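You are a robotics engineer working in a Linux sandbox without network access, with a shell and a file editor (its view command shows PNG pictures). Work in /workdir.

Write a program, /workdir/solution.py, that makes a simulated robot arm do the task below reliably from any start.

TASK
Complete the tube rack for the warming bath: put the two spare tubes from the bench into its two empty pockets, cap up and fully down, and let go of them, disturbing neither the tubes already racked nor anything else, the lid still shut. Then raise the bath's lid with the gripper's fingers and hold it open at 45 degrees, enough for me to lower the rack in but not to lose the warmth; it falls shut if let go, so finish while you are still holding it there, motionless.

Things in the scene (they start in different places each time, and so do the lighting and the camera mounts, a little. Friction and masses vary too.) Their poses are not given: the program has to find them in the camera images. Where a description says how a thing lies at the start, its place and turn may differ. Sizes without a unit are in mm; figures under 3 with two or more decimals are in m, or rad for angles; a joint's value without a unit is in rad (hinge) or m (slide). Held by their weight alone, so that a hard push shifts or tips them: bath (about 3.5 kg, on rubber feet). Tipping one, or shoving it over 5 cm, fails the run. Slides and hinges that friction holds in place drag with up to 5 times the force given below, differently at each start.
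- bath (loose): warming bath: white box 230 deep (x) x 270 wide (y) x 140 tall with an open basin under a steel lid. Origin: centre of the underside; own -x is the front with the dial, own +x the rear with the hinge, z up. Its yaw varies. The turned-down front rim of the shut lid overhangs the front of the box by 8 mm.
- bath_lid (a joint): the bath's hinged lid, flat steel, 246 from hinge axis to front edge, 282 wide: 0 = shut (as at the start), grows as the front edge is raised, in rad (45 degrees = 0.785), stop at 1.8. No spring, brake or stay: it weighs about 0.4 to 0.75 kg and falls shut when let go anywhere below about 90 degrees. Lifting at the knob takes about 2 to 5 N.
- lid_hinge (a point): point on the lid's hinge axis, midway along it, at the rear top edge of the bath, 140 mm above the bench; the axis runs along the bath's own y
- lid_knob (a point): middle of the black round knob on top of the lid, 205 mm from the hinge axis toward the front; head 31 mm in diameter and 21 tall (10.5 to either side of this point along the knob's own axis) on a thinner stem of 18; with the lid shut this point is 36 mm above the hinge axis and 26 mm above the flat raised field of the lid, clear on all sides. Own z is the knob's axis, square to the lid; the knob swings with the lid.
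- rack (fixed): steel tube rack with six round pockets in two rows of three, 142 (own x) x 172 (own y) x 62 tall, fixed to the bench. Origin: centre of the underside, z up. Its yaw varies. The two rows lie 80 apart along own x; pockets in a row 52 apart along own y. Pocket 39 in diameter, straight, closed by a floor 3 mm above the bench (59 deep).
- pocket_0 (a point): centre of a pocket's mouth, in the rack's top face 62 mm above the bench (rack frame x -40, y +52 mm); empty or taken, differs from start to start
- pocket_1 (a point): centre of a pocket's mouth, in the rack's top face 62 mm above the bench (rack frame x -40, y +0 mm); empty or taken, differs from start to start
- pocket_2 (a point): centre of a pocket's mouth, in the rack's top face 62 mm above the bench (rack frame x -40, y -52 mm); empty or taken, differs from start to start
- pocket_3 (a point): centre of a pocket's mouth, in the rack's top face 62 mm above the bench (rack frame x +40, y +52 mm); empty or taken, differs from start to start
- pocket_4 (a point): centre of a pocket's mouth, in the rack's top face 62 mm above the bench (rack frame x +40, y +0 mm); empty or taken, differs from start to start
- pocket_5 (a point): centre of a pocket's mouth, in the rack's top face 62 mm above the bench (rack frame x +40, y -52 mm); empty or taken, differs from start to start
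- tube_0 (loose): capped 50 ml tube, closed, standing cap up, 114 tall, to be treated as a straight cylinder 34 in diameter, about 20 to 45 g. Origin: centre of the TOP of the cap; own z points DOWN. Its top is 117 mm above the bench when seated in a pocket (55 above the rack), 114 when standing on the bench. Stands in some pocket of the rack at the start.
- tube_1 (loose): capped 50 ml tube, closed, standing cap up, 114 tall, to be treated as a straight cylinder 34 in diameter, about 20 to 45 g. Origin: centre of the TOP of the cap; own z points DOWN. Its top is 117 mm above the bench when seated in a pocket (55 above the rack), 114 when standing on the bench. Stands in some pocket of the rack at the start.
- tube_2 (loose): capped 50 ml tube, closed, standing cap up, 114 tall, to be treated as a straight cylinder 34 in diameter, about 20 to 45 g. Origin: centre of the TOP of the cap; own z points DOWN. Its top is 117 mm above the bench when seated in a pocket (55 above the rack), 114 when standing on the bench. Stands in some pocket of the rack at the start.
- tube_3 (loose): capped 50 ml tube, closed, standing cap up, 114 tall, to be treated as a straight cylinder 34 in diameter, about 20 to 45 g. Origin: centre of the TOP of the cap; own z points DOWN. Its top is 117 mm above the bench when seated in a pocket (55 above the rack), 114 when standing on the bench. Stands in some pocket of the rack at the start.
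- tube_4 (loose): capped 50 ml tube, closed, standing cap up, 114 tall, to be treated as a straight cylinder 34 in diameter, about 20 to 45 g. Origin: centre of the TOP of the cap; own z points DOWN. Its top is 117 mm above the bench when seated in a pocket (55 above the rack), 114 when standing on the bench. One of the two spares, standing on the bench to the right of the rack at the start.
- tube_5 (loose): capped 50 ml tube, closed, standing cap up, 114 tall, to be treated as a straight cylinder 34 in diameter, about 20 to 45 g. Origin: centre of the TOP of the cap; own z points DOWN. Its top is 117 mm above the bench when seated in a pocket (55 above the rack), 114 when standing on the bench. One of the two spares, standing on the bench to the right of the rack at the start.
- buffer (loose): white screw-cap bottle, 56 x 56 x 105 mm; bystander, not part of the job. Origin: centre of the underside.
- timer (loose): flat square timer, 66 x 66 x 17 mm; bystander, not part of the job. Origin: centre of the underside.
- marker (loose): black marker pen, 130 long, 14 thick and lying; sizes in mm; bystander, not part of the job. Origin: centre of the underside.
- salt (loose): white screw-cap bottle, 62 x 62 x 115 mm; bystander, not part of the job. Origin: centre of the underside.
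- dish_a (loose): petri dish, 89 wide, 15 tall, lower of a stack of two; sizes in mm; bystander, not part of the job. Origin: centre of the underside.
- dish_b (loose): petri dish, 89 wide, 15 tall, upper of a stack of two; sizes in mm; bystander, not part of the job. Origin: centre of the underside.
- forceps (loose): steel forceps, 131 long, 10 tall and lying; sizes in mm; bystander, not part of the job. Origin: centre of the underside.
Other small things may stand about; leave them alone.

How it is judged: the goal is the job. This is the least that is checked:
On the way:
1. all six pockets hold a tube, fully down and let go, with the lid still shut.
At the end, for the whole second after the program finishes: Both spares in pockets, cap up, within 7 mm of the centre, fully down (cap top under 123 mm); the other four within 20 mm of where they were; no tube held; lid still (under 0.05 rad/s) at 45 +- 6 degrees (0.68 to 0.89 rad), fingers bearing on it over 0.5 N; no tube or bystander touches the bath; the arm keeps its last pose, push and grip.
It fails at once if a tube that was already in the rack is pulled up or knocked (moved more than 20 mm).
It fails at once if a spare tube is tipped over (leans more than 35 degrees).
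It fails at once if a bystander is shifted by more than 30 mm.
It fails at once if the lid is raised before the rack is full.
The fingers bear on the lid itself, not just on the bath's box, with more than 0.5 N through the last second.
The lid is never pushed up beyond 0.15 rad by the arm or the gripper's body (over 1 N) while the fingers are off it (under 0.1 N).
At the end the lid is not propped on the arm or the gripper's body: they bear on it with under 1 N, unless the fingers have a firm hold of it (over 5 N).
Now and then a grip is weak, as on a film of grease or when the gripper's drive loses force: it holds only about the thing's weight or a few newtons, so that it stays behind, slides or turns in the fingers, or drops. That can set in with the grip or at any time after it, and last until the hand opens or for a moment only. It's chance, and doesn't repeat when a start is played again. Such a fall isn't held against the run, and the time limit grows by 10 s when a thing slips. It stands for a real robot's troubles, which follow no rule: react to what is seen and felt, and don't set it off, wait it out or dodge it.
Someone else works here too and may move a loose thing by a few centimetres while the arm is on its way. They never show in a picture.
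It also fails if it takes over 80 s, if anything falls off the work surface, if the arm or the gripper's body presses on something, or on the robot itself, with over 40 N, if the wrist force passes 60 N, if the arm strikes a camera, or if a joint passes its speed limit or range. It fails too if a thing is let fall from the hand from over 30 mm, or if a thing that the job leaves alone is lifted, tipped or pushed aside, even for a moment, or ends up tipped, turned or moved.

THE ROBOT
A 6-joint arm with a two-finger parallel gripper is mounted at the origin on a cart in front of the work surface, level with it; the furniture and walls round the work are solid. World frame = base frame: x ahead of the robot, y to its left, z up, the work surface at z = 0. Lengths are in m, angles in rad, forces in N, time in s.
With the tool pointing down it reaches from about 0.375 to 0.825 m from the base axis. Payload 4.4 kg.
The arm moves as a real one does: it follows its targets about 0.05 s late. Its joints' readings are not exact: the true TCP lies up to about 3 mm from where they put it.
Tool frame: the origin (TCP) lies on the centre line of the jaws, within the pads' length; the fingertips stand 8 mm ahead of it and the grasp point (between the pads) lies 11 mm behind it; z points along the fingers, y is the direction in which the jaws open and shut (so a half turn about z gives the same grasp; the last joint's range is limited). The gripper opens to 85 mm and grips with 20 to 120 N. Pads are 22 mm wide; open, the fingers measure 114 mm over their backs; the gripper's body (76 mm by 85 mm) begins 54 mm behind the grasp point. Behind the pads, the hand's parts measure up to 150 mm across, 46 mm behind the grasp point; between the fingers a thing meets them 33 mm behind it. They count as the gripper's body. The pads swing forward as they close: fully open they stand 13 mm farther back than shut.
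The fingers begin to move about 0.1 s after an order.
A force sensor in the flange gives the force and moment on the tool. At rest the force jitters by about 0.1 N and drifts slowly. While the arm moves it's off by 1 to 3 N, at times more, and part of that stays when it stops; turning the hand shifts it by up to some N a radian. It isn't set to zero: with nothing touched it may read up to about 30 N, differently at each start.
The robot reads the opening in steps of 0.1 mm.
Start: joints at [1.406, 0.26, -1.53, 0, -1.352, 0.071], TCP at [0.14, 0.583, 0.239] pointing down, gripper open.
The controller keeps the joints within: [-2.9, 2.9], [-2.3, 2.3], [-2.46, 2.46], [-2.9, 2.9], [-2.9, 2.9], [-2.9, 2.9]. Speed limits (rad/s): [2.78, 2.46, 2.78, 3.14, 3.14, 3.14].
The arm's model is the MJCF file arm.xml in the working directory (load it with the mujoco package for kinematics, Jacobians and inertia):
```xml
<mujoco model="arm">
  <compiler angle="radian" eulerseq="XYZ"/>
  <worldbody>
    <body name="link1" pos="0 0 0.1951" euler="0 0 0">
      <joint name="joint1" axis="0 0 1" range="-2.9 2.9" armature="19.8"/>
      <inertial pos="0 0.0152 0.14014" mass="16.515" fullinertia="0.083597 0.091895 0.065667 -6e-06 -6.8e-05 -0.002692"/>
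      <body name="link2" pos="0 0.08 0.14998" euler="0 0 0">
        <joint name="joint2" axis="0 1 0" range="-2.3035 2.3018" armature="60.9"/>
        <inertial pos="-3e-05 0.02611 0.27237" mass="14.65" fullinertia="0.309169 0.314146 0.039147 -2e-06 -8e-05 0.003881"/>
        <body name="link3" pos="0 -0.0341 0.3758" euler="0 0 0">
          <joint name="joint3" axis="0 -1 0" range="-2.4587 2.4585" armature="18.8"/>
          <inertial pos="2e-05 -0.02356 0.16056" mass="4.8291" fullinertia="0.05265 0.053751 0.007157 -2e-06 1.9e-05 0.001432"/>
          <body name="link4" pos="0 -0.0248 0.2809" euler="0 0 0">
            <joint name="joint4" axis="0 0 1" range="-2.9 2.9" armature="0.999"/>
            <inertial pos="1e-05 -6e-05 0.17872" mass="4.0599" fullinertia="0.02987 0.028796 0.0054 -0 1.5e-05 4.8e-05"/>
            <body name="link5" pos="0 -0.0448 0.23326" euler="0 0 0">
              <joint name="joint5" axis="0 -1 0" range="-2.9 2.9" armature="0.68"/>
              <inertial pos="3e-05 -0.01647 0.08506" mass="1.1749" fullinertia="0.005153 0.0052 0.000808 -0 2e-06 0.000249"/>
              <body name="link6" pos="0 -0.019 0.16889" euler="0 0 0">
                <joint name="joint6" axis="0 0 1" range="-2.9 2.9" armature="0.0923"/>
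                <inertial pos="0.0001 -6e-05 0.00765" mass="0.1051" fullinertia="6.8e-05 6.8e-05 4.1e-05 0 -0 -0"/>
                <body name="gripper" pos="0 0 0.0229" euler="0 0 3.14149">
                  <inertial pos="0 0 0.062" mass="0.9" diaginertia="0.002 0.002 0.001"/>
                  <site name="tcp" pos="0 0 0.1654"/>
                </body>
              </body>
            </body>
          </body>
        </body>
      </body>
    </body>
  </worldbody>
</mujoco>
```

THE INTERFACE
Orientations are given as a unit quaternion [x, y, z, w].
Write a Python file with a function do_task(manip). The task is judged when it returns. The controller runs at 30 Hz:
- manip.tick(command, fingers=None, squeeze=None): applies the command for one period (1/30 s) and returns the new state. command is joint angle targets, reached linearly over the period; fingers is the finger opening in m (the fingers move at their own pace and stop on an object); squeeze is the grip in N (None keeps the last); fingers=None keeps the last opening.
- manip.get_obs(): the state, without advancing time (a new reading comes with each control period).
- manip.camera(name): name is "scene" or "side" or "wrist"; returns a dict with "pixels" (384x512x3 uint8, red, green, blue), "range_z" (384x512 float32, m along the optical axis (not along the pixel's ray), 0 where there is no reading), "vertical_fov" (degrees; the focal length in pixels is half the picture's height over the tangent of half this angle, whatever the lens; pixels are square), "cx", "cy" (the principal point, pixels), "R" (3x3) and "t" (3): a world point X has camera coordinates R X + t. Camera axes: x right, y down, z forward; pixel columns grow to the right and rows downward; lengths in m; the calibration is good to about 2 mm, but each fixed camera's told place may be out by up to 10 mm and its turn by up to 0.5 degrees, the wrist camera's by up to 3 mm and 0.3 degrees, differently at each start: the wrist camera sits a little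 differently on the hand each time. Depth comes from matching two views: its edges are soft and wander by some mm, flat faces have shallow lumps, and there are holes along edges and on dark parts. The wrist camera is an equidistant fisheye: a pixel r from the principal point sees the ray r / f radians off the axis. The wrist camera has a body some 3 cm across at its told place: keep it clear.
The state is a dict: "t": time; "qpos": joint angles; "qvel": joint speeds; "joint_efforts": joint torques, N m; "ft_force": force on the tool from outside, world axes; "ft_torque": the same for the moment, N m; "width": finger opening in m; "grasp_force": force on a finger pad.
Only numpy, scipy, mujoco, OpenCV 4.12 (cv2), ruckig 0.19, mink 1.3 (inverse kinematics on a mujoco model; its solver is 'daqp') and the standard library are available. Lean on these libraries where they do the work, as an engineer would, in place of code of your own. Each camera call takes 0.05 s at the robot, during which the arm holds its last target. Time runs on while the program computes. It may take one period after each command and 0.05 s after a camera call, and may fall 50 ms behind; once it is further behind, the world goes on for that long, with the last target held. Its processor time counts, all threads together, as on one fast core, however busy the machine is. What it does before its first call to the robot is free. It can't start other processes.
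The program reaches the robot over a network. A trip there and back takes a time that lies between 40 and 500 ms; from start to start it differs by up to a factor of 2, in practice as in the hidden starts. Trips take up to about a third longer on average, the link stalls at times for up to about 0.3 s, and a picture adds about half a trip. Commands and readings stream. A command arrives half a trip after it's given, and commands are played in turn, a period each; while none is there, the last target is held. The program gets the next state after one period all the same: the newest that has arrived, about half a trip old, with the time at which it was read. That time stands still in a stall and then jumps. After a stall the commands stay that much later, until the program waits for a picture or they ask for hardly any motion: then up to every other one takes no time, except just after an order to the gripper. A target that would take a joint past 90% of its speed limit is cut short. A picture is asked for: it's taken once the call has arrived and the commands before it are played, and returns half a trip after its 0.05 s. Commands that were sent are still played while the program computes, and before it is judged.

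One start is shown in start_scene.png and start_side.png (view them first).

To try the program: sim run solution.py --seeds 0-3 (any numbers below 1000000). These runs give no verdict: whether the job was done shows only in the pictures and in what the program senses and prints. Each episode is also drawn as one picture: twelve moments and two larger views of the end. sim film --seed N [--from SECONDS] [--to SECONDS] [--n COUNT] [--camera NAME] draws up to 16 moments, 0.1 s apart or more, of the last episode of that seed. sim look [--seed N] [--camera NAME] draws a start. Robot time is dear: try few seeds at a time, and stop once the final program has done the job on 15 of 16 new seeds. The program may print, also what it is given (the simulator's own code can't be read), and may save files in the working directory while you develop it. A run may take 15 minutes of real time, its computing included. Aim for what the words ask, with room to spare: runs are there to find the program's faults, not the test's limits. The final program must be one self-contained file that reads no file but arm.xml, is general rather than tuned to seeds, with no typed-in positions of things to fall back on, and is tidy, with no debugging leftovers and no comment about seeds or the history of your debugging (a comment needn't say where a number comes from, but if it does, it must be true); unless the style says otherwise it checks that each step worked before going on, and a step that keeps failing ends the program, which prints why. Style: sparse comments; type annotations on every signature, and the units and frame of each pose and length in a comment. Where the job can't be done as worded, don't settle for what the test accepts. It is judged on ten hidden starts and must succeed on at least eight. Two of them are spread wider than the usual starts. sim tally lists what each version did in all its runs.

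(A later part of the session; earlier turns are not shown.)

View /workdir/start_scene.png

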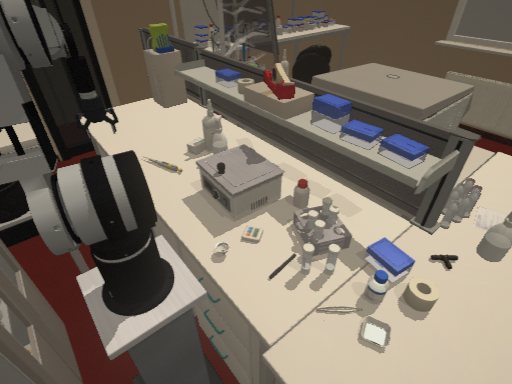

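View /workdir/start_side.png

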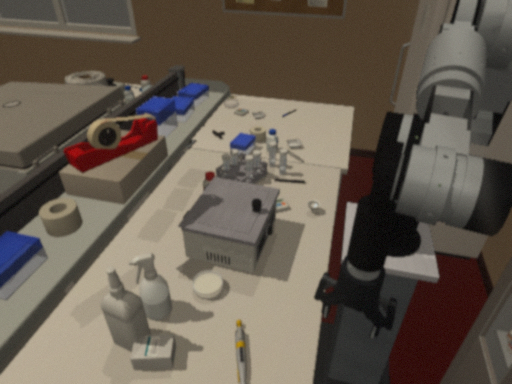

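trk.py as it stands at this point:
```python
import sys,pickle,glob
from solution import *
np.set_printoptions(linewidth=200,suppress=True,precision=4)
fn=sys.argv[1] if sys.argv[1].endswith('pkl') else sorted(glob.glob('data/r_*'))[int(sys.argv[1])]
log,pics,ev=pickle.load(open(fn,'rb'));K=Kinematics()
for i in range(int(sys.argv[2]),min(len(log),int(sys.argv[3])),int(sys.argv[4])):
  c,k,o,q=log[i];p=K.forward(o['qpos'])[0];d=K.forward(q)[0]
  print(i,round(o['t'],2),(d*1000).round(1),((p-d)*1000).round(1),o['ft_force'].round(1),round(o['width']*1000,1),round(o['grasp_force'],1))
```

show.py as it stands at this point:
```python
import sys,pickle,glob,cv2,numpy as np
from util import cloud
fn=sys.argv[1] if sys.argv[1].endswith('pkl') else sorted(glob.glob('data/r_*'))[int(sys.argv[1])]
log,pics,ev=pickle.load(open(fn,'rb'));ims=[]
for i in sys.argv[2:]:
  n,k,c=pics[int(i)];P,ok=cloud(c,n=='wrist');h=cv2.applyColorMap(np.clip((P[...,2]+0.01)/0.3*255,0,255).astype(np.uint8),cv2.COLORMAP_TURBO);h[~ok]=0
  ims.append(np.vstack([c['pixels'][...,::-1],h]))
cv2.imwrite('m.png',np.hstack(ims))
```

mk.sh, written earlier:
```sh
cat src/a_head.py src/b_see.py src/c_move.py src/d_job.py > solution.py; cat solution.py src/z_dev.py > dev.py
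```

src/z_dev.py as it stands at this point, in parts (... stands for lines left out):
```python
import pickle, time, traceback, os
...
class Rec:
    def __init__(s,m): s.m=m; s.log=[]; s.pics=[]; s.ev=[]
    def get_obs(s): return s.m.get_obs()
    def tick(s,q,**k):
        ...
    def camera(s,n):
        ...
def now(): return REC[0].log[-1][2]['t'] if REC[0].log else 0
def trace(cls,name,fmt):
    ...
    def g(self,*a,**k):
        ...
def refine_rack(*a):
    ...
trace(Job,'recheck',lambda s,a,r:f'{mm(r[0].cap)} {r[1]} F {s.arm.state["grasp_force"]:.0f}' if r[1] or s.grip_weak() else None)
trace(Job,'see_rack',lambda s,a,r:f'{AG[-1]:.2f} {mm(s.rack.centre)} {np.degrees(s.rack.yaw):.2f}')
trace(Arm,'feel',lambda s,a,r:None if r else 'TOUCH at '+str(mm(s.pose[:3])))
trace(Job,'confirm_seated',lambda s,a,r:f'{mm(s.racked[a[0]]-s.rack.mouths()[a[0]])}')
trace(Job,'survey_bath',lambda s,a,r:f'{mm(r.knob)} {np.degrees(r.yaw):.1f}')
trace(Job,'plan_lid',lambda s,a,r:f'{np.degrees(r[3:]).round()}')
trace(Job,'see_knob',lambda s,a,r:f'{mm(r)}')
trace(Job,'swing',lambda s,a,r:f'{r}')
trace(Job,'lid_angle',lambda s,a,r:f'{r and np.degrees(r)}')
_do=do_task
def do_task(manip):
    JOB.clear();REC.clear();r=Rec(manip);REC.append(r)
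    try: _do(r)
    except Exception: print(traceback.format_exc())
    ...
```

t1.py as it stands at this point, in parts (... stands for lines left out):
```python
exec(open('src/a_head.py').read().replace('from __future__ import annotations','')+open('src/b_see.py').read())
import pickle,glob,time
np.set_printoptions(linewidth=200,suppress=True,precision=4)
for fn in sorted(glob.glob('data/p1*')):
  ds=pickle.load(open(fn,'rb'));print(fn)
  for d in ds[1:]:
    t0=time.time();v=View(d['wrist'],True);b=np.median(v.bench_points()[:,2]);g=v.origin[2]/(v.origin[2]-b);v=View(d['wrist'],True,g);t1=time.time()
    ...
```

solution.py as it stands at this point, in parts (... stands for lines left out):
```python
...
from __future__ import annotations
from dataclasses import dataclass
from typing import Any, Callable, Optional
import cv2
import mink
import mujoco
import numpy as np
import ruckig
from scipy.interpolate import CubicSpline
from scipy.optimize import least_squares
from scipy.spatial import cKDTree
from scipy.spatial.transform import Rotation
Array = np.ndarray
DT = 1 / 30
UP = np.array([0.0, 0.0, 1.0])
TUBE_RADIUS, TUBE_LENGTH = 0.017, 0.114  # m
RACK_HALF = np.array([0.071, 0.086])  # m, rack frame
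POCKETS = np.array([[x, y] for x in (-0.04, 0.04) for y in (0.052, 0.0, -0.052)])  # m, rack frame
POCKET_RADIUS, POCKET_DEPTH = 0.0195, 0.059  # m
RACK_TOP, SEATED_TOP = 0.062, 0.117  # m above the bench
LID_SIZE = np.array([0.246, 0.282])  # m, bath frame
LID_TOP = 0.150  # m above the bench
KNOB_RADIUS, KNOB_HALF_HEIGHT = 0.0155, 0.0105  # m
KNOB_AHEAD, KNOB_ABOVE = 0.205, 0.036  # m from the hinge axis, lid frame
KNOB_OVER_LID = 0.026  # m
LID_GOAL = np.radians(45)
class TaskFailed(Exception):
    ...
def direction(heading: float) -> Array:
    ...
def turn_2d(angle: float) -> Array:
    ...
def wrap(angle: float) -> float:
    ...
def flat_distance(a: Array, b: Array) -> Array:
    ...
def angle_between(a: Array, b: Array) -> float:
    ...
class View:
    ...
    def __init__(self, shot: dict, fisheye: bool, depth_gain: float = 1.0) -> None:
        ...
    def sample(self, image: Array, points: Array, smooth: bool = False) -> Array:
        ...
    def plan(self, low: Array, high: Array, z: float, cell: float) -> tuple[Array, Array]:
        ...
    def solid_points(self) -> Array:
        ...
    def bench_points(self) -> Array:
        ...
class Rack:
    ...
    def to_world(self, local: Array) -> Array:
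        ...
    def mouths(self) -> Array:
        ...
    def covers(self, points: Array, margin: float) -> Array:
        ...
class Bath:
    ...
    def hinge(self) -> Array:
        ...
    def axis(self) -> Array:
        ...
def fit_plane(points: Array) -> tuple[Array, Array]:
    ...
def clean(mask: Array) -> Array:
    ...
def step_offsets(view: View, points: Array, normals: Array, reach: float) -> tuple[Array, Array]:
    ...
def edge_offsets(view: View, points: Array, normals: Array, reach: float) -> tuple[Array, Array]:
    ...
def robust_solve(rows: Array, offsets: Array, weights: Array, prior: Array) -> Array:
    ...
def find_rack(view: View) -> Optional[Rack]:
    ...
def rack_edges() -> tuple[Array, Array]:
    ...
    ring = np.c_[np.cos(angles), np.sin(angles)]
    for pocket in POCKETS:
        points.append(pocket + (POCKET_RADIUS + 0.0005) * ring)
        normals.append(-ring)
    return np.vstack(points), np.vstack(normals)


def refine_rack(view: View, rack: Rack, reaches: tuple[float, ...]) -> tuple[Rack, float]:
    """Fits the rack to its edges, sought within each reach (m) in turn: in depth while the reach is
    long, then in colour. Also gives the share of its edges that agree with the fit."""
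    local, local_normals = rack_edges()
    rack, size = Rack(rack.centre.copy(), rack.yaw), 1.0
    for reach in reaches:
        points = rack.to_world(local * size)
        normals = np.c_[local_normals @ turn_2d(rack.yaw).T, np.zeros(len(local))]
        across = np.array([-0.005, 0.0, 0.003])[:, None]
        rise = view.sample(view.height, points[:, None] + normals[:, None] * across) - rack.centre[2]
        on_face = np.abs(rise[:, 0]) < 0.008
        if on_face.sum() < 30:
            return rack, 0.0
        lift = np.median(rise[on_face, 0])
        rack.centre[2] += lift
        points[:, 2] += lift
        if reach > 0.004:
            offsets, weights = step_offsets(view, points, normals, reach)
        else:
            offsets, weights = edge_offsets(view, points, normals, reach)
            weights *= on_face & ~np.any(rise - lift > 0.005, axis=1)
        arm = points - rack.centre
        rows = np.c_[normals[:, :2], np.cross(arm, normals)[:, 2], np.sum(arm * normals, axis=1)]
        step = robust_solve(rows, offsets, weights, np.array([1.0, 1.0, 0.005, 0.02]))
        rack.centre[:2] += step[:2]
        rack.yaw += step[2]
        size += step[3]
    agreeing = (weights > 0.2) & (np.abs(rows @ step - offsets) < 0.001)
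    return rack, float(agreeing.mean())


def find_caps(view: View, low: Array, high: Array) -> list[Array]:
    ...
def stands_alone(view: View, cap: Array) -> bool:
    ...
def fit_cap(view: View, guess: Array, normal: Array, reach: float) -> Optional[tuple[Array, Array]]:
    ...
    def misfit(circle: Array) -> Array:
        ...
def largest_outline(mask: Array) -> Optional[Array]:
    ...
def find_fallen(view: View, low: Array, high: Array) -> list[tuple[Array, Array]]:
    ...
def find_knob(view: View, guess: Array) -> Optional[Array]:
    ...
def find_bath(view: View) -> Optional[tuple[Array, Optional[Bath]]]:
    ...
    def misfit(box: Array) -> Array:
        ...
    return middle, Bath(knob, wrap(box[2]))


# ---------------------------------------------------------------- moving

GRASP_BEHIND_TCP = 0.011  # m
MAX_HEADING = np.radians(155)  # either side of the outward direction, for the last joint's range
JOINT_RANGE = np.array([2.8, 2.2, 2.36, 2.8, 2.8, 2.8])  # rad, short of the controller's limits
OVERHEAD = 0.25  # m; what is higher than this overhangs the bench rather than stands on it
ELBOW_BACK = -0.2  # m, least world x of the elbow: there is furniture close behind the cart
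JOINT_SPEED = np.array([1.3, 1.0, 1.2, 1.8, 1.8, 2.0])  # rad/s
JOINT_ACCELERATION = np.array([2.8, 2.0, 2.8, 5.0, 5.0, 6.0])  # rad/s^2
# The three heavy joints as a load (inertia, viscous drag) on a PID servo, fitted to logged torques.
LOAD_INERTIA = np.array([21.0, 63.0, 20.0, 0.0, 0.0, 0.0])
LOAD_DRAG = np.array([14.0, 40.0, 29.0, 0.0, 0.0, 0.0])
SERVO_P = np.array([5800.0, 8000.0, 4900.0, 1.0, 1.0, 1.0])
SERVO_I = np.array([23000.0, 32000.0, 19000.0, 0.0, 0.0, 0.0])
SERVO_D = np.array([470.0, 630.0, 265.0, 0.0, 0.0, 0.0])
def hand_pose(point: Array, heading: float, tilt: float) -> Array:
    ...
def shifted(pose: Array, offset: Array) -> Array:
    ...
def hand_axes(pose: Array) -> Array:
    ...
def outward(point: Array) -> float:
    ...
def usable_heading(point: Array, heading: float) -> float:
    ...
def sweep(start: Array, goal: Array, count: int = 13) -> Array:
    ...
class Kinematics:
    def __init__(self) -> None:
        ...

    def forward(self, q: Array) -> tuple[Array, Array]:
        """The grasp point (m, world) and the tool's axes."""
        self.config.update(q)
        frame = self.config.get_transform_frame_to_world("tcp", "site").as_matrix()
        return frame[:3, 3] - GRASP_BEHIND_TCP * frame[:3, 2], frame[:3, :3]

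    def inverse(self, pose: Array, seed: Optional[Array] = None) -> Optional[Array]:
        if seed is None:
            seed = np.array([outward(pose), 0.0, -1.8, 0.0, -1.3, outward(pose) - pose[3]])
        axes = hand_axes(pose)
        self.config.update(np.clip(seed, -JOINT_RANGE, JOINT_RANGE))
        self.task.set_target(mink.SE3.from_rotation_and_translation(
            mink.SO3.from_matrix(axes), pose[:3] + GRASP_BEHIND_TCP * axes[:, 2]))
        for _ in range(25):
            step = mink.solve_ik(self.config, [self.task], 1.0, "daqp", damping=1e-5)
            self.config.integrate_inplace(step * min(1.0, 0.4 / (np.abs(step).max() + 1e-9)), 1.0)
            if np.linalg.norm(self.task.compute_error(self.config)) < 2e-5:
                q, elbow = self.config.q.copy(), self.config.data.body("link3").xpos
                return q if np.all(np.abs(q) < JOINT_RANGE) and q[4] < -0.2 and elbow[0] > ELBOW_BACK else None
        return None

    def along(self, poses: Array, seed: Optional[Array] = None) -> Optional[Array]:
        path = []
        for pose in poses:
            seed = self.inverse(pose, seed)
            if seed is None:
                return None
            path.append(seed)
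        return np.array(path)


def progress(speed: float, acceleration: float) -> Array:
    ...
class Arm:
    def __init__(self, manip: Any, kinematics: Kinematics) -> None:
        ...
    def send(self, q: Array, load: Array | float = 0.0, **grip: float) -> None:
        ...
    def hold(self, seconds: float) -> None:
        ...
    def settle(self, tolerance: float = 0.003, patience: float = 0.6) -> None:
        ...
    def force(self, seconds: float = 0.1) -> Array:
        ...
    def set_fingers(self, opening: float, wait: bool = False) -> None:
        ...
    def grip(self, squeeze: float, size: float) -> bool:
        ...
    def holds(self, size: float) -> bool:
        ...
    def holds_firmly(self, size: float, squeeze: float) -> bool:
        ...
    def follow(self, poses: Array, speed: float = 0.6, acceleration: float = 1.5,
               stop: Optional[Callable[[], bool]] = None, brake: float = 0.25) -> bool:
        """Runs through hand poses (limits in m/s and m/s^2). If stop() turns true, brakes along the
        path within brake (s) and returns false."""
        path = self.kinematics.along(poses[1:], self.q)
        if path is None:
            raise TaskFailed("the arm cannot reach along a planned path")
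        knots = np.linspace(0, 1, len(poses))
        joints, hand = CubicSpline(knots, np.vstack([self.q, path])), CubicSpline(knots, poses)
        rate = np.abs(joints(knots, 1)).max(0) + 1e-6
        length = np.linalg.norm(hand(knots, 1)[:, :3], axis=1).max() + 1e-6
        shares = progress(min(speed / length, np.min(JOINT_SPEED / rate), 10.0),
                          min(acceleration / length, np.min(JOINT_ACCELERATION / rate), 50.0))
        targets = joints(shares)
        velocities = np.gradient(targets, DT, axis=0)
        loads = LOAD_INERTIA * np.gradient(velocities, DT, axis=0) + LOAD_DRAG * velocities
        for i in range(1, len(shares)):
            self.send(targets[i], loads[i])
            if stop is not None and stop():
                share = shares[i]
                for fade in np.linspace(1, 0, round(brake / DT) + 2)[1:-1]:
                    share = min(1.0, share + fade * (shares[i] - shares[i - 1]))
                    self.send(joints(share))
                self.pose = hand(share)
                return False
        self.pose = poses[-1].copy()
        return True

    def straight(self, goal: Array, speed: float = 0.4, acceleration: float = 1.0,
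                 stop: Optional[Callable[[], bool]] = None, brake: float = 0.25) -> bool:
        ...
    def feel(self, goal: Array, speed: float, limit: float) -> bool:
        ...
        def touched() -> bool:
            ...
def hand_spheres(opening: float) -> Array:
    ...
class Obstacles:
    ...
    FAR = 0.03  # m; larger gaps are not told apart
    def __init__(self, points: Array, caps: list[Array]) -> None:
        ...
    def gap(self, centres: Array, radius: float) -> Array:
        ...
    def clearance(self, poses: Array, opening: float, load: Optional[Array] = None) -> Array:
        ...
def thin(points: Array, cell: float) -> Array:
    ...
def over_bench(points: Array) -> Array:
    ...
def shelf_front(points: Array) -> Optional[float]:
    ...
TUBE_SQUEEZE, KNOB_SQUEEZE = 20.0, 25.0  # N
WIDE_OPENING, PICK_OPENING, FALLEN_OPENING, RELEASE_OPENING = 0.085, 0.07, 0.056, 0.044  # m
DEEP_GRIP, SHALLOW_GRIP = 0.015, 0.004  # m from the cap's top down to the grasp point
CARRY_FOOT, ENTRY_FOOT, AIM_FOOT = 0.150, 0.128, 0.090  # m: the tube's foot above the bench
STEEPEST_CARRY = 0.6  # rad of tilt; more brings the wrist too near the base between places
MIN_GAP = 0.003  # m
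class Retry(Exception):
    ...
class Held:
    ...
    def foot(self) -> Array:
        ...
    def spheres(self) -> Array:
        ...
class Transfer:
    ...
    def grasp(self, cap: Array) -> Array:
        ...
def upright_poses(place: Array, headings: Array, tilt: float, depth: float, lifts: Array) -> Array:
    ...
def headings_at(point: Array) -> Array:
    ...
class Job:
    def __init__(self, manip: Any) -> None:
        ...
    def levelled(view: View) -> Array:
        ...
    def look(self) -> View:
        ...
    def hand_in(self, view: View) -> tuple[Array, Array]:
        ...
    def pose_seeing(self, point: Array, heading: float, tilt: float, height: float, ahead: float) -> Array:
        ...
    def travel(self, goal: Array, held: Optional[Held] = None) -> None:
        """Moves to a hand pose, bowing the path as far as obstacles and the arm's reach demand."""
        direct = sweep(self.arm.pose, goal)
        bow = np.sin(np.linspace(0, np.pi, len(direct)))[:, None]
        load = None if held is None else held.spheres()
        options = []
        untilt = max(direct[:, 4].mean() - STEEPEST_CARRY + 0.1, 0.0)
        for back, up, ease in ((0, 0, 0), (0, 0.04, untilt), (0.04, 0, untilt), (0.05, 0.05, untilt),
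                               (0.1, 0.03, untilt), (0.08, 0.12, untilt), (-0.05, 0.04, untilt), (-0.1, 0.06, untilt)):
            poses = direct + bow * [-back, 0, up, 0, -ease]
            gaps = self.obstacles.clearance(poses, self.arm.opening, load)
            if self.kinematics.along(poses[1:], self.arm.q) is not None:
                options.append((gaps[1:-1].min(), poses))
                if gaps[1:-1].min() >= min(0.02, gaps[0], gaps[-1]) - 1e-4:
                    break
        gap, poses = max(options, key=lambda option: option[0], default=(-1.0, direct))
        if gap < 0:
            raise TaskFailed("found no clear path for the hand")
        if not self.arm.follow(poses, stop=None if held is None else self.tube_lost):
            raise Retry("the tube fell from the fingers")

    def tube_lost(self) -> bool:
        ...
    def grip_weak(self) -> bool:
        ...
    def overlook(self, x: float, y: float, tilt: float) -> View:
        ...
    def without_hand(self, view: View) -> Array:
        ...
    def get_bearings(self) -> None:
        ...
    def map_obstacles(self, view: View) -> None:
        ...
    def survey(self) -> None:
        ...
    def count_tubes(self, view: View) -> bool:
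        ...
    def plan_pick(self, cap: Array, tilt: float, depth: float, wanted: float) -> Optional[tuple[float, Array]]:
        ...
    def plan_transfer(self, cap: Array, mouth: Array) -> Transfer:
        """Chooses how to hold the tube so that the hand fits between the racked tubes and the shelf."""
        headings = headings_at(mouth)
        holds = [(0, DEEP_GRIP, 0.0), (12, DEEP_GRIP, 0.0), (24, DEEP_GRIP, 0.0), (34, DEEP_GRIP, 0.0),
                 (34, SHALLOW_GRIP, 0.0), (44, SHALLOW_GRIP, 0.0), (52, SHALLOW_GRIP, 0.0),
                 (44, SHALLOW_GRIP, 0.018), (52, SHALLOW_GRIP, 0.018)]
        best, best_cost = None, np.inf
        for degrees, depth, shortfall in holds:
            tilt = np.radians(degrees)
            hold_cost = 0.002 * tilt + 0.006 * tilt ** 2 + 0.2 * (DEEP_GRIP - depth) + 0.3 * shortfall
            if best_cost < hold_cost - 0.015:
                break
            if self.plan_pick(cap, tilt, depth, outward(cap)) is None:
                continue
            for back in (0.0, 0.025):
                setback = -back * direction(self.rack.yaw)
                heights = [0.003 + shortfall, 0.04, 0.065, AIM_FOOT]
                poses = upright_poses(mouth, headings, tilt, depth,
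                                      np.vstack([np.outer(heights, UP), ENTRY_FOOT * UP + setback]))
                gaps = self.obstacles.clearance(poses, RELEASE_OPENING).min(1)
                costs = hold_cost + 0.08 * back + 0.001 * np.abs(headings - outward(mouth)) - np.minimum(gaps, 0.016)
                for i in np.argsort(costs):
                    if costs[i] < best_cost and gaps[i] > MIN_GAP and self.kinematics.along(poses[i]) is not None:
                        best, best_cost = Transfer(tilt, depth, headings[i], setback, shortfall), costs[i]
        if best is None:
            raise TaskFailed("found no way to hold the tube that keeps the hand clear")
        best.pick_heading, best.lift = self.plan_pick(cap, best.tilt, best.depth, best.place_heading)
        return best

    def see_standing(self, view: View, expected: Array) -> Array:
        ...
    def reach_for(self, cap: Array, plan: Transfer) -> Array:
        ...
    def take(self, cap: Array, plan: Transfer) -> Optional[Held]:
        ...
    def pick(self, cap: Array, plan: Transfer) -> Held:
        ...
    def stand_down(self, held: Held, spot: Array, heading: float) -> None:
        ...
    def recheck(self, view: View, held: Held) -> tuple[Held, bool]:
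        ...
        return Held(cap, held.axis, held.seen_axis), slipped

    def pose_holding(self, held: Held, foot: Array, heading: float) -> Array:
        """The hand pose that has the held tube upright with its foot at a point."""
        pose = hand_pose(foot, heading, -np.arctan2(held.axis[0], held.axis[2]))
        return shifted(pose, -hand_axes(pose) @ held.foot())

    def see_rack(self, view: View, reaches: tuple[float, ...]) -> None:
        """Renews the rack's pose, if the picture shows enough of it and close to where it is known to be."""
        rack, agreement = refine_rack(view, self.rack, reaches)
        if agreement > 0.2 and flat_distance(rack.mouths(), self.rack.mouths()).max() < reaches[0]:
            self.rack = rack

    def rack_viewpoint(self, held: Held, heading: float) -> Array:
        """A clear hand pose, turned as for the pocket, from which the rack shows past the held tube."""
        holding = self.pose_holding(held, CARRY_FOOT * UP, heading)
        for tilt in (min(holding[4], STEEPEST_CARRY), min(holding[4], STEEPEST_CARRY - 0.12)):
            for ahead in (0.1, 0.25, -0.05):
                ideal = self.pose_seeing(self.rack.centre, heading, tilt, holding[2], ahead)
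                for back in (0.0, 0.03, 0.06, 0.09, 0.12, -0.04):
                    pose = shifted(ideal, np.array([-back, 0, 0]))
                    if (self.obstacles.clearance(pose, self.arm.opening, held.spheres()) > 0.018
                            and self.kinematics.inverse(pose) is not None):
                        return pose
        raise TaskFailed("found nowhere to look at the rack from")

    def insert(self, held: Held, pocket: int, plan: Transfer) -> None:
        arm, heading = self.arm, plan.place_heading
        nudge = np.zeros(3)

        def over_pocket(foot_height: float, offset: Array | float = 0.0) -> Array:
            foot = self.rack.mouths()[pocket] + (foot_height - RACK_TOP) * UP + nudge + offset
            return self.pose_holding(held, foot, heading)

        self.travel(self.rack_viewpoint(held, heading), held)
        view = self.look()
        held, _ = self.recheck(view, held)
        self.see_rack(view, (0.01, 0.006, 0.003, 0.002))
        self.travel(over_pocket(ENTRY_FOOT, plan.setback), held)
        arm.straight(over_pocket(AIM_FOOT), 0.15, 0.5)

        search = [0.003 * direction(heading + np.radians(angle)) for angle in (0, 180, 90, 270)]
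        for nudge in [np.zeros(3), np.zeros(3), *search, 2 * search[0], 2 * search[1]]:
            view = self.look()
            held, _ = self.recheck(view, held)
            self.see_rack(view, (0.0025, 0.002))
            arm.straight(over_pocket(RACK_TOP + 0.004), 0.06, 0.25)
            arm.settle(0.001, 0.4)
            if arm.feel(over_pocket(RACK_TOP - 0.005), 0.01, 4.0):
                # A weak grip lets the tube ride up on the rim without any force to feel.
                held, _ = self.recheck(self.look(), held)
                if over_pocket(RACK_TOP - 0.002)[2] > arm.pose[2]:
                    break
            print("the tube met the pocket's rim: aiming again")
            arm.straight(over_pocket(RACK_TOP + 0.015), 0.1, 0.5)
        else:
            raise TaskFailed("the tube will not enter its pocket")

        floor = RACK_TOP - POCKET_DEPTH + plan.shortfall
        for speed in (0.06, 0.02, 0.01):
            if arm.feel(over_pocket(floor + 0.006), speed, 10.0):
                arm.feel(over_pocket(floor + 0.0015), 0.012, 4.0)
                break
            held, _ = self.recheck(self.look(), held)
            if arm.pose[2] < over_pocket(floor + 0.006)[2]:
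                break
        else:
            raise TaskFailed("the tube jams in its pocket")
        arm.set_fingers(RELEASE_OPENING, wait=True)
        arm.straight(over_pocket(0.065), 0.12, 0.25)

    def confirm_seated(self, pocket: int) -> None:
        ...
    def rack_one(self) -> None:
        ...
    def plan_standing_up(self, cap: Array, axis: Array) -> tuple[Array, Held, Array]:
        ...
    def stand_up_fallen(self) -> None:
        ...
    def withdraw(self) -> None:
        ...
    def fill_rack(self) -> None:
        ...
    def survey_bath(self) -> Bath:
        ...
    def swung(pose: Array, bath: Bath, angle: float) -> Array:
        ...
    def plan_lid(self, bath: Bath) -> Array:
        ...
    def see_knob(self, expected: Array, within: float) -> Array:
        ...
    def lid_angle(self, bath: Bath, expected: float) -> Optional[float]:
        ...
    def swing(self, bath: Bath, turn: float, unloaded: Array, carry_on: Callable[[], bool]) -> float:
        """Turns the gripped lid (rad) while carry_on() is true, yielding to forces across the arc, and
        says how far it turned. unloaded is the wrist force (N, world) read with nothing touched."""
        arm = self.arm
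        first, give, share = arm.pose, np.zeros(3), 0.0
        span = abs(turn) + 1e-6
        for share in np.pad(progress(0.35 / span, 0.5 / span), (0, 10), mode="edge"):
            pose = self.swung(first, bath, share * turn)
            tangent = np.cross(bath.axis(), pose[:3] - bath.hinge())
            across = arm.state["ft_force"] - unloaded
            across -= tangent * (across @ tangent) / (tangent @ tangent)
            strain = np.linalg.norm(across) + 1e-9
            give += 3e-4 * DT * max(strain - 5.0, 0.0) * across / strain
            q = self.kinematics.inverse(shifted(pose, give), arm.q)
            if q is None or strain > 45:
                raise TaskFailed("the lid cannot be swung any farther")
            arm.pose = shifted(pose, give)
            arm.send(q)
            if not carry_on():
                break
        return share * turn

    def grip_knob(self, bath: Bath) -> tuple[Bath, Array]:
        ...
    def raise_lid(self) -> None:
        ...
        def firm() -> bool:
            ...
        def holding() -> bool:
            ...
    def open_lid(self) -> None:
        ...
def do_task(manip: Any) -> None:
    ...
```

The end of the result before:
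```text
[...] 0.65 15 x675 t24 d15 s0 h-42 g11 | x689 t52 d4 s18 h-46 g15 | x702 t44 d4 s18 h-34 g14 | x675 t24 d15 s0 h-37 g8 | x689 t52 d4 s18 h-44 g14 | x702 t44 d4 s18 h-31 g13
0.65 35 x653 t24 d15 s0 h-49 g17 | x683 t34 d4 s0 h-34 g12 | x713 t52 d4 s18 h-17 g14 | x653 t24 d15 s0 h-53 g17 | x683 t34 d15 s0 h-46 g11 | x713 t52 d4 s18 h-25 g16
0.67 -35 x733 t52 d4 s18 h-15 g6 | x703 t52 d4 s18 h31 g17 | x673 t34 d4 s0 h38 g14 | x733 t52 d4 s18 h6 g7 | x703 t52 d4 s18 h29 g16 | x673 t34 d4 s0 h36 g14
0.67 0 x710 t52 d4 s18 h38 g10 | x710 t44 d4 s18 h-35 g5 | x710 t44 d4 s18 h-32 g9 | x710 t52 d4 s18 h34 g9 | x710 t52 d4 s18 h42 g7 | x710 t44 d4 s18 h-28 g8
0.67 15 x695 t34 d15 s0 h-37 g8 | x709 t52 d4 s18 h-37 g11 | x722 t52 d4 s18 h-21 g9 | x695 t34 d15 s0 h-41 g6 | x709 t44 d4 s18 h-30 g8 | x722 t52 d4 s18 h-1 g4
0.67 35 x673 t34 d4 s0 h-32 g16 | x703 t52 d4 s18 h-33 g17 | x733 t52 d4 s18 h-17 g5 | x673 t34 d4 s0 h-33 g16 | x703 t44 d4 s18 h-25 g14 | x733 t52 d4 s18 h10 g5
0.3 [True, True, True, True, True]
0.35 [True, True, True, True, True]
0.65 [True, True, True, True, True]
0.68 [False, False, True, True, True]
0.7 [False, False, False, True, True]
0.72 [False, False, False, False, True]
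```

```bash
cd /workdir; python - <<'E'
s=open('solution.py').read()
s=s.replace("        best, best_cost = None, np.inf\n","        best, best_cost = None, np.inf\n        if mouth[0]>0.65: holds=holds[-1:]\n")
s+='''
_sw=Job.swing
def _s(self,bath,turn,u,c):
    Job.swing=_sw
    r=_sw(self,bath,0.3,u,c); self.arm.send(self.arm.q,fingers=0.045); self.arm.hold(0.5); self.arm.send(self.arm.q,fingers=0.0); self.arm.hold(0.5); return r
'''
z=open('src/z_dev.py').read().replace("trace(Job,'swing'","#")
open('force.py','w').write(s+"Job.swing=_s\n"+z)
E
sim run force.py --seeds 0; sim run dev.py --seeds 0
```

```text
seed 0: ran (9.97 s, 0.26 s of it while the program computed)
  peaks (forces smoothed over 0.04 s; joint_speed as a share of its limit): {'wrist_N': 1.26, 'joint_speed': 0.63}
  printed:
    4.9 [126,4] survey rack [ 636.5 -153.9   63.1] -4.0 racked [1, 2, 3, 4] spares [[495.3, -255.3, 115.3], [401.5, -350.6, 114.6]] gain 1.0094
    4.9 [126,4] plan_transfer mouth [ 672.9 -208.5   63.1] [-72. -52.  52.] [ 4. 18.] [ -0.   0. 150.] [-24.9   1.7  -0. ]
    stopped: the arm cannot reach along a planned path
    end 8.5833 data/r_1799220797434.pkl
seed 0 drawn, picture: /workdir/pics/film_14_0.png
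1 run
seed 0: ran (53.43 s, 0.54 s of it while the program computed)
  peaks (forces smoothed over 0.04 s; joint_speed as a share of its limit): {'wrist_N': 28.36, 'joint_speed': 0.62}
  printed:
    4.9 [126,4] survey rack [ 636.5 -153.9   63.1] -4.0 racked [1, 2, 3, 4] spares [[495.3, -255.3, 115.3], [401.5, -350.6, 114.6]] gain 1.0094
    4.9 [126,4] plan_transfer mouth [ 672.9 -208.5   63.1] [58. 58. 44.] [4. 0.] [ -0.   0. 150.] [-24.9   1.7  -0. ]
    10.6 [264,7] take [ 3.3  0.  -3.3] err 1.3 slip 2.7
    12.9 [322,9] see_rack 0.54 [ 638.1 -156.9   63.5] -4.22
    14.9 [375,10] see_rack 0.22 [ 639.1 -157.9   63.4] -3.72
    18.8 [480,11] feel TOUCH at [ 675.5 -211.6  136.9]
    23.4 [612,13] confirm_seated [-2.1  0.3 55. ]
    23.4 [612,13] plan_transfer mouth [ 602.5 -103.4   63.4] [-76. -75.   0.] [15.  0.] [ -0.   0. 150.] [-0.  0. -0.]
    28.9 [757,16] take [  0.8   0.  -15.9] err 0.4 slip 2.7
    31.9 [833,18] see_rack 0.28 [ 639.7 -153.    63.6] -4.08
    33.6 [879,19] see_rack 0.34 [ 639.6 -153.4   63.4] -3.99
    40.4 [1070,21] confirm_seated [ 0.3 -0.2 55.6]
    42.6 [1131,22] survey_bath [416.1 194.1 177.6] 20.3
    42.6 [1131,22] plan_lid [20.  8.]
    44.0 [1169,23] see_knob [416.9 192.8 178.1]
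    45.6 [1210,24] see_knob [416.8 192.7 178. ]
    50.0 [1337,24] swing 0.7853981633974483
    50.7 [1357,25] lid_angle 43.73081215834953
    51.9 [1386,26] lid_angle 43.736963153866355
    holding the lid at 43.7 degrees
    end 51.8917 data/r_1799220876757.pkl
seed 0 drawn, picture: /workdir/pics/film_15_0.png
1 run
```

```bash
cd /workdir; python trk.py -1 405 590 3; python trk.py -2 150 230 10; python show.py -1 9 10 12 13
```

View /workdir/m.png

```text
405 16.12 [ 675.4 -212.5  176.7] [ 0.4 -0.2 -0.3] [  7.2   8.7 -13. ] 33.2 22.8
408 16.23 [ 675.4 -212.5  176.7] [ 0.1  0.3 -0.8] [  7.1   8.5 -12.8] 33.2 22.8
411 16.32 [ 675.4 -212.5  176.6] [ 0.1  0.4 -0.7] [  6.8   8.5 -12.4] 33.2 22.8
414 16.43 [ 675.4 -212.5  176. ] [ 0.1  0.4 -0.1] [  7.    8.7 -12.4] 33.2 22.8
417 16.52 [ 675.4 -212.5  175. ] [0.1 0.4 0.9] [  6.9   8.8 -12.3] 33.2 22.8
420 16.62 [ 675.4 -212.5  174. ] [0.5 0.  1.8] [  7.1   8.5 -12.5] 33.2 22.8
423 16.73 [ 675.4 -212.5  173. ] [0.2 0.1 2.1] [  6.8   9.1 -12.9] 33.2 22.8
426 16.82 [ 675.4 -212.5  172. ] [0.2 0.3 2.7] [  7.1   8.9 -12.6] 33.2 22.8
429 16.93 [ 675.4 -212.5  171. ] [0.5 0.3 3. ] [  7.3   8.3 -12.7] 33.2 22.8
432 17.02 [ 675.4 -212.5  170.1] [0.4 0.3 2.5] [  6.8   8.4 -12.1] 33.2 22.8
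435 17.12 [ 675.4 -212.5  169.1] [0.3 0.3 1.7] [  6.9   8.6 -11.7] 33.2 22.8
438 17.23 [ 675.4 -212.5  168.1] [0.3 0.2 1.3] [  7.    8.3 -12.7] 33.2 22.8
441 17.32 [ 675.4 -212.5  167.7] [0.1 0.3 0.5] [  6.7   8.5 -12.9] 33.2 22.8
444 17.43 [ 675.4 -212.5  167.7] [-0.   0.7 -0.2] [  7.1   7.9 -12.9] 33.2 22.8
447 17.52 [ 675.4 -212.5  167.7] [ 0.   0.7 -0.2] [  6.9   7.7 -12.6] 33.2 22.8
450 17.62 [ 675.4 -212.5  167.7] [ 0.   0.7 -0.2] [  7.    7.5 -12.8] 33.2 22.8
453 17.91 [ 675.4 -212.5  167.7] [ 0.   0.7 -0.2] [  6.9   7.6 -12.8] 33.2 22.8
456 18.01 [ 675.4 -212.5  167.5] [0.  0.7 0. ] [  7.    7.5 -12.6] 33.2 22.8
459 18.11 [ 675.4 -212.5  165.2] [0.  0.7 2.3] [  7.1   7.6 -12.6] 33.2 22.8
462 18.21 [ 675.4 -212.5  160.2] [0.  0.7 6.1] [  6.2   7.8 -12.9] 33.2 22.8
465 18.31 [ 675.3 -212.5  154.4] [0.5 0.1 8.4] [  7.1   8.  -12.1] 33.2 22.8
468 18.41 [ 675.3 -212.5  148.6] [ 0.8 -0.2  8.8] [  6.9   8.3 -11.8] 33.2 22.8
471 18.51 [ 675.3 -212.5  142.7] [0.4 0.4 8.1] [  6.7   8.7 -12.5] 33.2 22.8
474 18.61 [ 675.3 -212.5  136.9] [0.1 0.8 7.4] [  6.5   9.1 -13. ] 33.2 22.8
477 18.71 [ 675.3 -212.5  131.1] [0.1 0.9 7.5] [  7.    8.8 -12.4] 33.2 22.8
480 18.81 [ 675.5 -211.6  136.9] [ 0.  -0.5 -3.7] [  7.6   9.7 -12. ] 33.2 22.8
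483 18.91 [ 675.5 -211.6  136.9] [-0.4 -0.6 -7.3] [  8.3   7.8 -12.8] 33.2 22.7
486 19.01 [ 675.5 -211.6  136.9] [-0.  -0.8 -5.9] [  7.    7.9 -13.2] 33.2 22.8
489 19.11 [ 675.5 -211.6  136.9] [-0.1 -0.5 -3.8] [  7.4   7.9 -12.7] 33.2 22.8
492 19.21 [ 675.5 -211.6  136.9] [-0.1 -0.5 -2. ] [  6.8   8.7 -12.7] 33.2 22.8
495 19.5 [ 675.5 -211.6  136.9] [-0.1 -0.3 -0.4] [  7.2   8.1 -13.1] 33.2 22.8
498 19.6 [ 675.5 -211.6  136.8] [-0.2 -0.2 -0.3] [  7.8   8.1 -13.2] 33.2 22.7
501 19.7 [ 675.5 -211.7  136.3] [-0.2 -0.2  0.3] [  8.    7.9 -13.5] 33.2 22.7
504 19.8 [ 675.5 -211.8  134.5] [-0.2 -0.1  2. ] [  8.    8.2 -13.1] 33.2 22.6
507 19.9 [ 675.4 -211.9  132.5] [-0.2  0.   4. ] [  7.7   7.9 -13.2] 33.2 22.6
510 20.0 [ 675.4 -212.   130.6] [-0.1  0.1  5.9] [  7.6   8.2 -13. ] 33.2 22.7
513 20.1 [ 675.4 -212.1  128.6] [-0.1  0.3  7.8] [  7.    8.4 -12.5] 33.2 22.8
516 20.2 [ 675.3 -212.2  126.7] [ 0.5 -0.4  7.6] [  7.1   8.2 -12.2] 33.2 22.8
519 20.3 [ 675.3 -212.3  124.7] [ 0.3 -0.4  5.7] [  7.    8.7 -12.4] 33.2 22.8
522 20.4 [ 675.3 -212.4  122.8] [-0.  -0.3  3.5] [  6.9   8.4 -12.4] 33.2 22.8
525 20.5 [ 675.3 -212.5  120.8] [-0.2 -0.2  2.3] [  7.2   8.3 -12.9] 33.2 22.8
528 20.6 [ 675.2 -212.5  119.8] [-0.2 -0.4  1.4] [  7.7   8.5 -12.7] 33.2 22.8
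531 20.7 [ 675.2 -212.5  119.8] [-0.  -0.6  0.5] [  7.4   8.7 -13.1] 33.2 22.8
534 20.8 [ 675.2 -212.5  119.8] [ 0.4 -0.4  0.6] [  7.2   8.5 -12.6] 33.2 22.8
537 20.9 [ 675.2 -212.5  119.8] [ 0.2 -0.   0.3] [  7.    8.5 -13. ] 33.2 22.8
540 21.0 [ 675.2 -212.5  119.7] [-0.2  0.3 -0.1] [  6.7   8.5 -12.6] 33.2 22.8
543 21.1 [ 675.2 -212.5  119.5] [-0.2  0.4  0.2] [  6.9   8.7 -12.4] 33.2 22.8
546 21.2 [ 675.2 -212.5  118.5] [-0.1  0.4  1.1] [  7.    8.7 -12.3] 33.2 22.8
549 21.3 [ 675.2 -212.5  117.3] [-0.1  0.5  1.4] [  6.8   9.2 -12.7] 33.2 22.8
552 21.4 [ 675.2 -212.5  116.1] [-0.1  0.5  1.3] [  7.1   9.1 -12.4] 33.2 22.8
555 21.5 [ 675.2 -212.5  115.4] [-0.1  0.5  0.8] [  6.9   8.9 -12.9] 33.2 22.8
558 21.6 [ 675.2 -212.5  115.3] [0.  0.5 0.1] [  7.3   8.7 -12.7] 33.2 22.8
561 21.7 [ 675.2 -212.5  115.3] [ 0.   0.5 -0.2] [  6.9   8.7 -13.1] 33.2 22.8
564 21.8 [ 675.2 -212.5  115.3] [ 0.   0.5 -0.2] [  7.2   8.7 -12.9] 33.2 22.8
567 21.9 [ 675.2 -212.5  115.3] [ 0.   0.5 -0.2] [  7.    8.9 -12.9] 33.2 22.8
570 22.0 [ 675.2 -212.5  115.3] [ 0.   0.5 -0.2] [  7.    8.8 -12.6] 33.8 8.3
573 22.1 [ 675.2 -212.5  115.3] [ 0.1  0.5 -0.2] [  7.    8.8 -12.3] 43.9 0.0
576 22.2 [ 675.2 -212.5  115.6] [ 0.1  0.5 -0.5] [  7.2   8.8 -12.4] 44.0 0.0
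579 22.3 [ 675.2 -212.5  117.4] [ 0.1  0.5 -2.3] [  7.    8.9 -12.5] 44.0 0.0
582 22.4 [ 675.2 -212.5  121.6] [ 0.1  0.5 -6.5] [  7.    8.8 -12.5] 44.0 0.0
585 22.5 [ 675.2 -212.5  128.2] [  0.2   0.4 -12.7] [  6.9   8.8 -12.8] 44.0 0.0
588 22.6 [ 675.2 -212.5  137.1] [  0.4   0.6 -17.2] [  5.9   8.7 -12.5] 44.0 0.0
150 6.19 [ 483.9 -197.1  423.1] [-27.7   6.4  10. ] [ 11.1   0.7 -15.1] 70.0 0.0
160 6.53 [ 530.5 -209.9  390.6] [-13.9   5.2  22.3] [ 10.1  -1.3 -14.7] 70.0 0.0
170 6.86 [ 548.8 -223.   341.2] [-1.1  5.  28.4] [ 10.7  -1.4 -12.3] 70.0 0.0
180 7.19 [ 538.9 -236.4  275. ] [10.6  4.4 36. ] [  8.6  -1.3 -11.5] 70.0 0.0
190 7.53 [ 510.6 -249.4  200.7] [18.6  4.6 37.8] [  8.2  -1.  -12.3] 70.0 0.0
200 7.86 [ 495.6 -255.1  167. ] [ 7.8  1.1 11.5] [  6.9  -1.9 -10.9] 70.0 0.0
210 8.19 [ 495.3 -255.3  166.3] [ 0.5  0.  -1.7] [  6.2  -1.7 -11.1] 70.0 0.0
```

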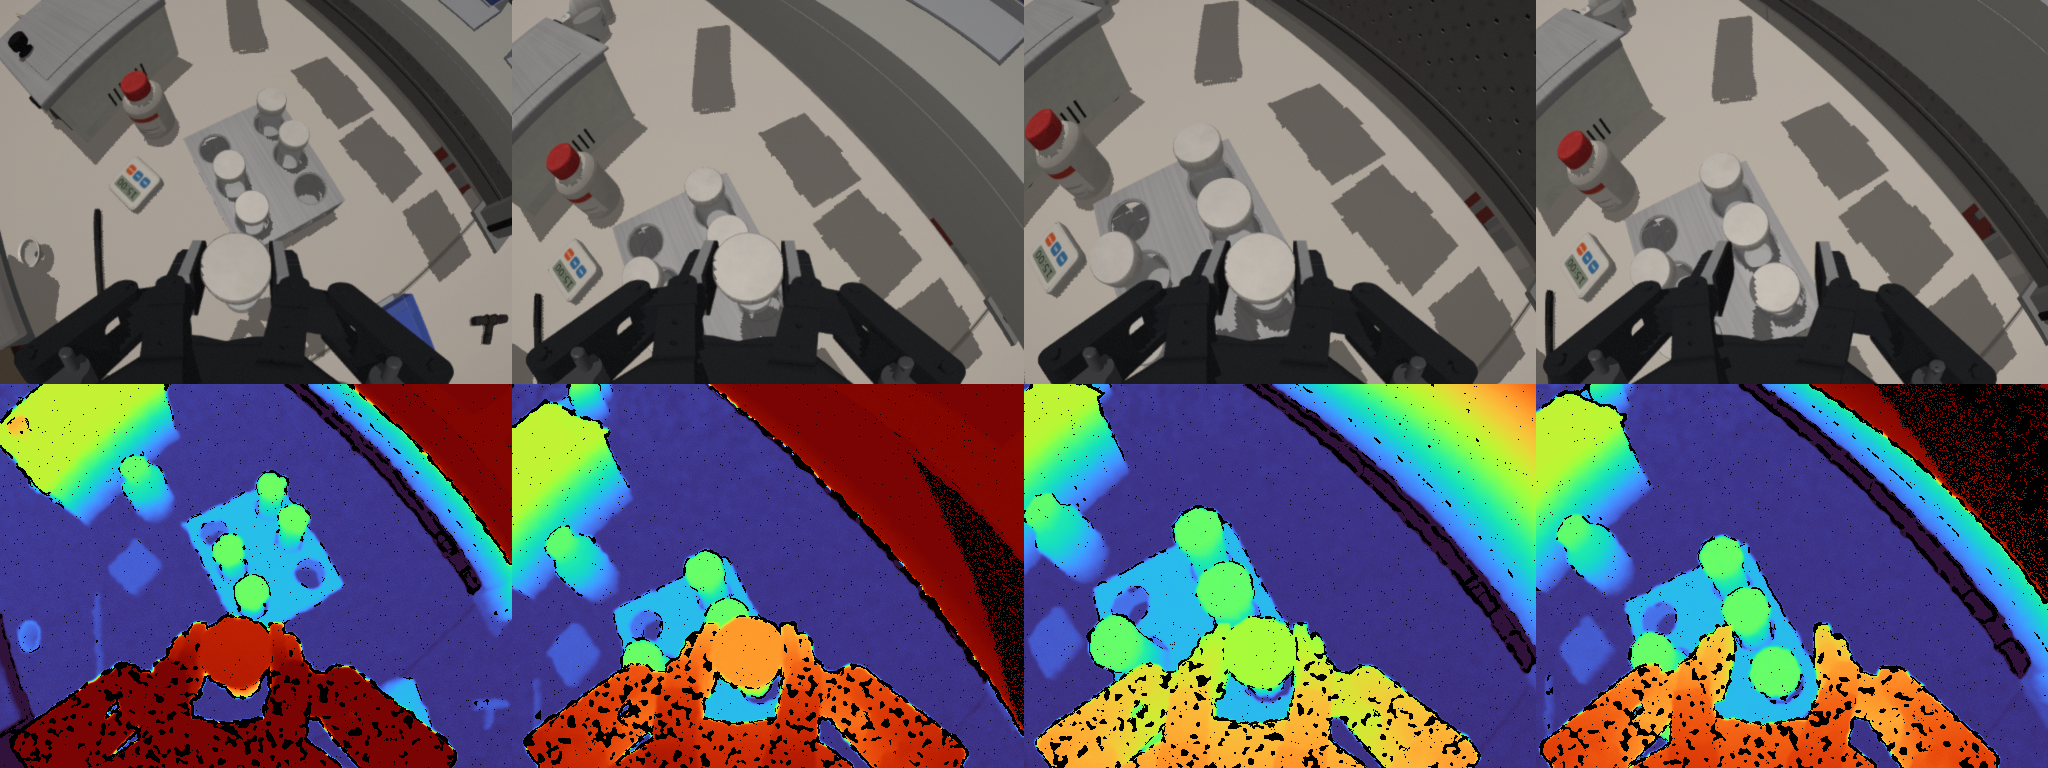

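```bash
cd /workdir; python - <<'E'
s=open('src/b_see.py').read()
s=s.replace('def refine_rack(view: View, rack: Rack, reaches: tuple[float, ...]) -> tuple[Rack, float]:','def refine_rack(view: View, rack: Rack, reaches: tuple[float, ...],\n                prior: tuple[float, ...] = (1.0, 1.0, 0.005, 0.02)) -> tuple[Rack, float]:')
s=s.replace('''long, then in colour. Also gives the share of its edges that agree with the fit."""''','''long, then in colour. prior holds back changes in x, y, yaw and apparent size. Also gives the
    share of the edges that agree with the fit."""''').replace('np.array([1.0, 1.0, 0.005, 0.02])','np.array(prior)')
open('src/b_see.py','w').write(s)
s=open('src/c_move.py').read()
s=s.replace('[2.8, 2.2, 2.36, 2.8, 2.8, 2.8]','[2.86, 2.26, 2.42, 2.86, 2.86, 2.86]').replace('ELBOW_BACK = -0.2 ','ELBOW_BACK = -0.21 ')
s=s.replace('''    def inverse(self, pose: Array, seed: Optional[Array] = None) -> Optional[Array]:
''','''    def inverse(self, pose: Array, seed: Optional[Array] = None, margin: float = 0.06) -> Optional[Array]:
        """Joint angles that keep a margin (rad) from the limits, the straight wrist and the furniture."""
''').replace('''                return q if np.all(np.abs(q) < JOINT_RANGE) and q[4] < -0.2 and elbow[0] > ELBOW_BACK else None
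''','''                usable = (np.all(np.abs(q) < JOINT_RANGE - margin) and q[4] < -0.15 - 3 * margin
                          and elbow[0] > ELBOW_BACK + margin / 3)
                return q if usable else None
''').replace('def along(self, poses: Array, seed: Optional[Array] = None)','def along(self, poses: Array, seed: Optional[Array] = None, margin: float = 0.06)').replace('self.inverse(pose, seed)','self.inverse(pose, seed, margin)').replace('along(poses[1:], self.q)','along(poses[1:], self.q, margin=0.0)')
open('src/c_move.py','w').write(s)
s=open('src/d_job.py').read()
s=s.replace('along(poses[1:], self.arm.q)','along(poses[1:], self.arm.q, margin=0.0)').replace('inverse(shifted(pose, give), arm.q)','inverse(shifted(pose, give), arm.q, margin=0.0)')
i=s.index('    def see_rack(');j=s.index('    def rack_viewpoint')
s=s[:i]+'''    def see_rack(self, view: View, close_up: bool) -> None:
        """Renews the rack's pose. Close up the hand hides much of it, so only a small shift is believed."""
        if close_up:
            rack, agreement = refine_rack(view, self.rack, (0.0025, 0.002), (25.0, 25.0, 5.0, 5.0))
        else:
            rack, agreement = refine_rack(view, self.rack, (0.01, 0.006, 0.003, 0.002))
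        if agreement > 0.18 and flat_distance(rack.centre, self.rack.centre) < 0.012:
            self.rack = rack

'''+s[j:]
s=s.replace('see_rack(view, (0.01, 0.006, 0.003, 0.002))','see_rack(view, close_up=False)').replace('see_rack(view, (0.0025, 0.002))','see_rack(view, close_up=True)')
open('src/d_job.py','w').write(s)
E
sh mk.sh; python t8.py | grep -c FAIL;  python t8.py | grep FAIL; python - <<'E'
s=open('solution.py').read()
s=s.replace("        best, best_cost = None, np.inf\n","        best, best_cost = None, np.inf\n        if mouth[0]>0.65: holds=holds[-1:]\n")
s+='''
_sw=Job.swing
def _s(self,bath,turn,u,c):
    Job.swing=_sw
    r=_sw(self,bath,0.3,u,c); self.arm.send(self.arm.q,fingers=0.045); self.arm.hold(0.5); self.arm.send(self.arm.q,fingers=0.0); self.arm.hold(0.5); return r
'''
z=open('src/z_dev.py').read().replace("trace(Job,'swing'","#")
open('force.py','w').write(s+"Job.swing=_s\n"+z)
E
sim run force.py --seeds 0
```

```text
0
seed 0: ran (77.18 s, 0.29 s of it while the program computed)
  peaks (forces smoothed over 0.04 s; joint_speed as a share of its limit): {'wrist_N': 37.07, 'joint_speed': 0.56}
  printed:
    4.9 [126,4] survey rack [ 636.5 -153.9   63.1] -4.0 racked [1, 2, 3, 4] spares [[495.3, -255.3, 115.3], [401.5, -350.6, 114.6]] gain 1.0094
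    4.9 [126,4] plan_transfer mouth [ 672.9 -208.5   63.1] [-72. -52.  52.] [ 4. 18.] [ -0.   0. 150.] [-24.9   1.7  -0. ]
    11.0 [286,7] take [ 4.7  0.  -1.6] err 1.8 slip 2.8
    13.9 [360,9] see_rack 0.42 [ 637.6 -153.9   61.5] -4.07
    17.2 [455,10] see_rack 0.00 [ 637.6 -153.9   61.5] -4.07
    19.2 [508,10] feel TOUCH at [ 672.8 -207.6  171.2]
    the tube met the pocket's rim: aiming again
    20.2 [539,11] see_rack 0.00 [ 637.6 -153.9   61.5] -4.07
    22.4 [598,11] feel TOUCH at [ 672.8 -207.3  171.1]
    the tube met the pocket's rim: aiming again
    23.4 [629,12] see_rack 0.00 [ 637.6 -153.9   61.5] -4.07
    25.3 [679,12] feel TOUCH at [ 675.8 -209.7  171.2]
    the tube met the pocket's rim: aiming again
    26.1 [704,13] see_rack 0.00 [ 637.6 -153.9   61.5] -4.07
    27.9 [753,13] feel TOUCH at [ 670.7 -204.9  171.5]
    the tube met the pocket's rim: aiming again
    29.0 [785,14] see_rack 0.00 [ 637.6 -153.9   61.5] -4.07
    31.3 [848,14] feel TOUCH at [ 676.5 -205.6  171.3]
    the tube met the pocket's rim: aiming again
    32.1 [873,15] see_rack 0.00 [ 637.6 -153.9   61.5] -4.07
    38.4 [1050,17] confirm_seated [-2.2 -1.2 56.1]
    38.4 [1050,17] plan_transfer mouth [601.4 -99.2  61.5] [-76. -74.   0.] [15.  0.] [ -0.   0. 150.] [-0.  0. -0.]
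    43.0 [1169,20] take [  0.6   0.  -15.8] err 0.6 slip 2.9
    45.8 [1243,22] see_rack 0.31 [ 639.9 -152.8   63.5] -4.07
    47.5 [1290,23] see_rack 0.33 [ 639.8 -153.2   63.4] -4.07
    54.3 [1481,25] confirm_seated [ 0.2 -0.4 55.6]
    56.5 [1542,26] survey_bath [416.3 194.3 177.6] 20.2
    56.5 [1542,26] plan_lid [20.  8.]
    58.0 [1581,27] see_knob [416.7 193.1 178. ]
    59.6 [1622,28] see_knob [416.8 192.8 178. ]
    63.8 [1742,29] lid_angle 0.5815496779118156
    trying again: the grip on the knob gave way
    66.4 [1816,30] survey_bath [415.4 192.6 177.6] 20.4
    66.4 [1816,30] plan_lid [20.  8.]
    67.8 [1850,31] see_knob [415.8 191.5 178. ]
    69.3 [1891,32] see_knob [415.8 191.  178.1]
    74.4 [2038,33] lid_angle 43.73546336985151
    75.6 [2067,34] lid_angle 43.745249956256394
    holding the lid at 43.7 degrees
    end 75.5583 data/r_1799221087146.pkl
seed 0 drawn, picture: /workdir/pics/film_16_0.png
1 run
```

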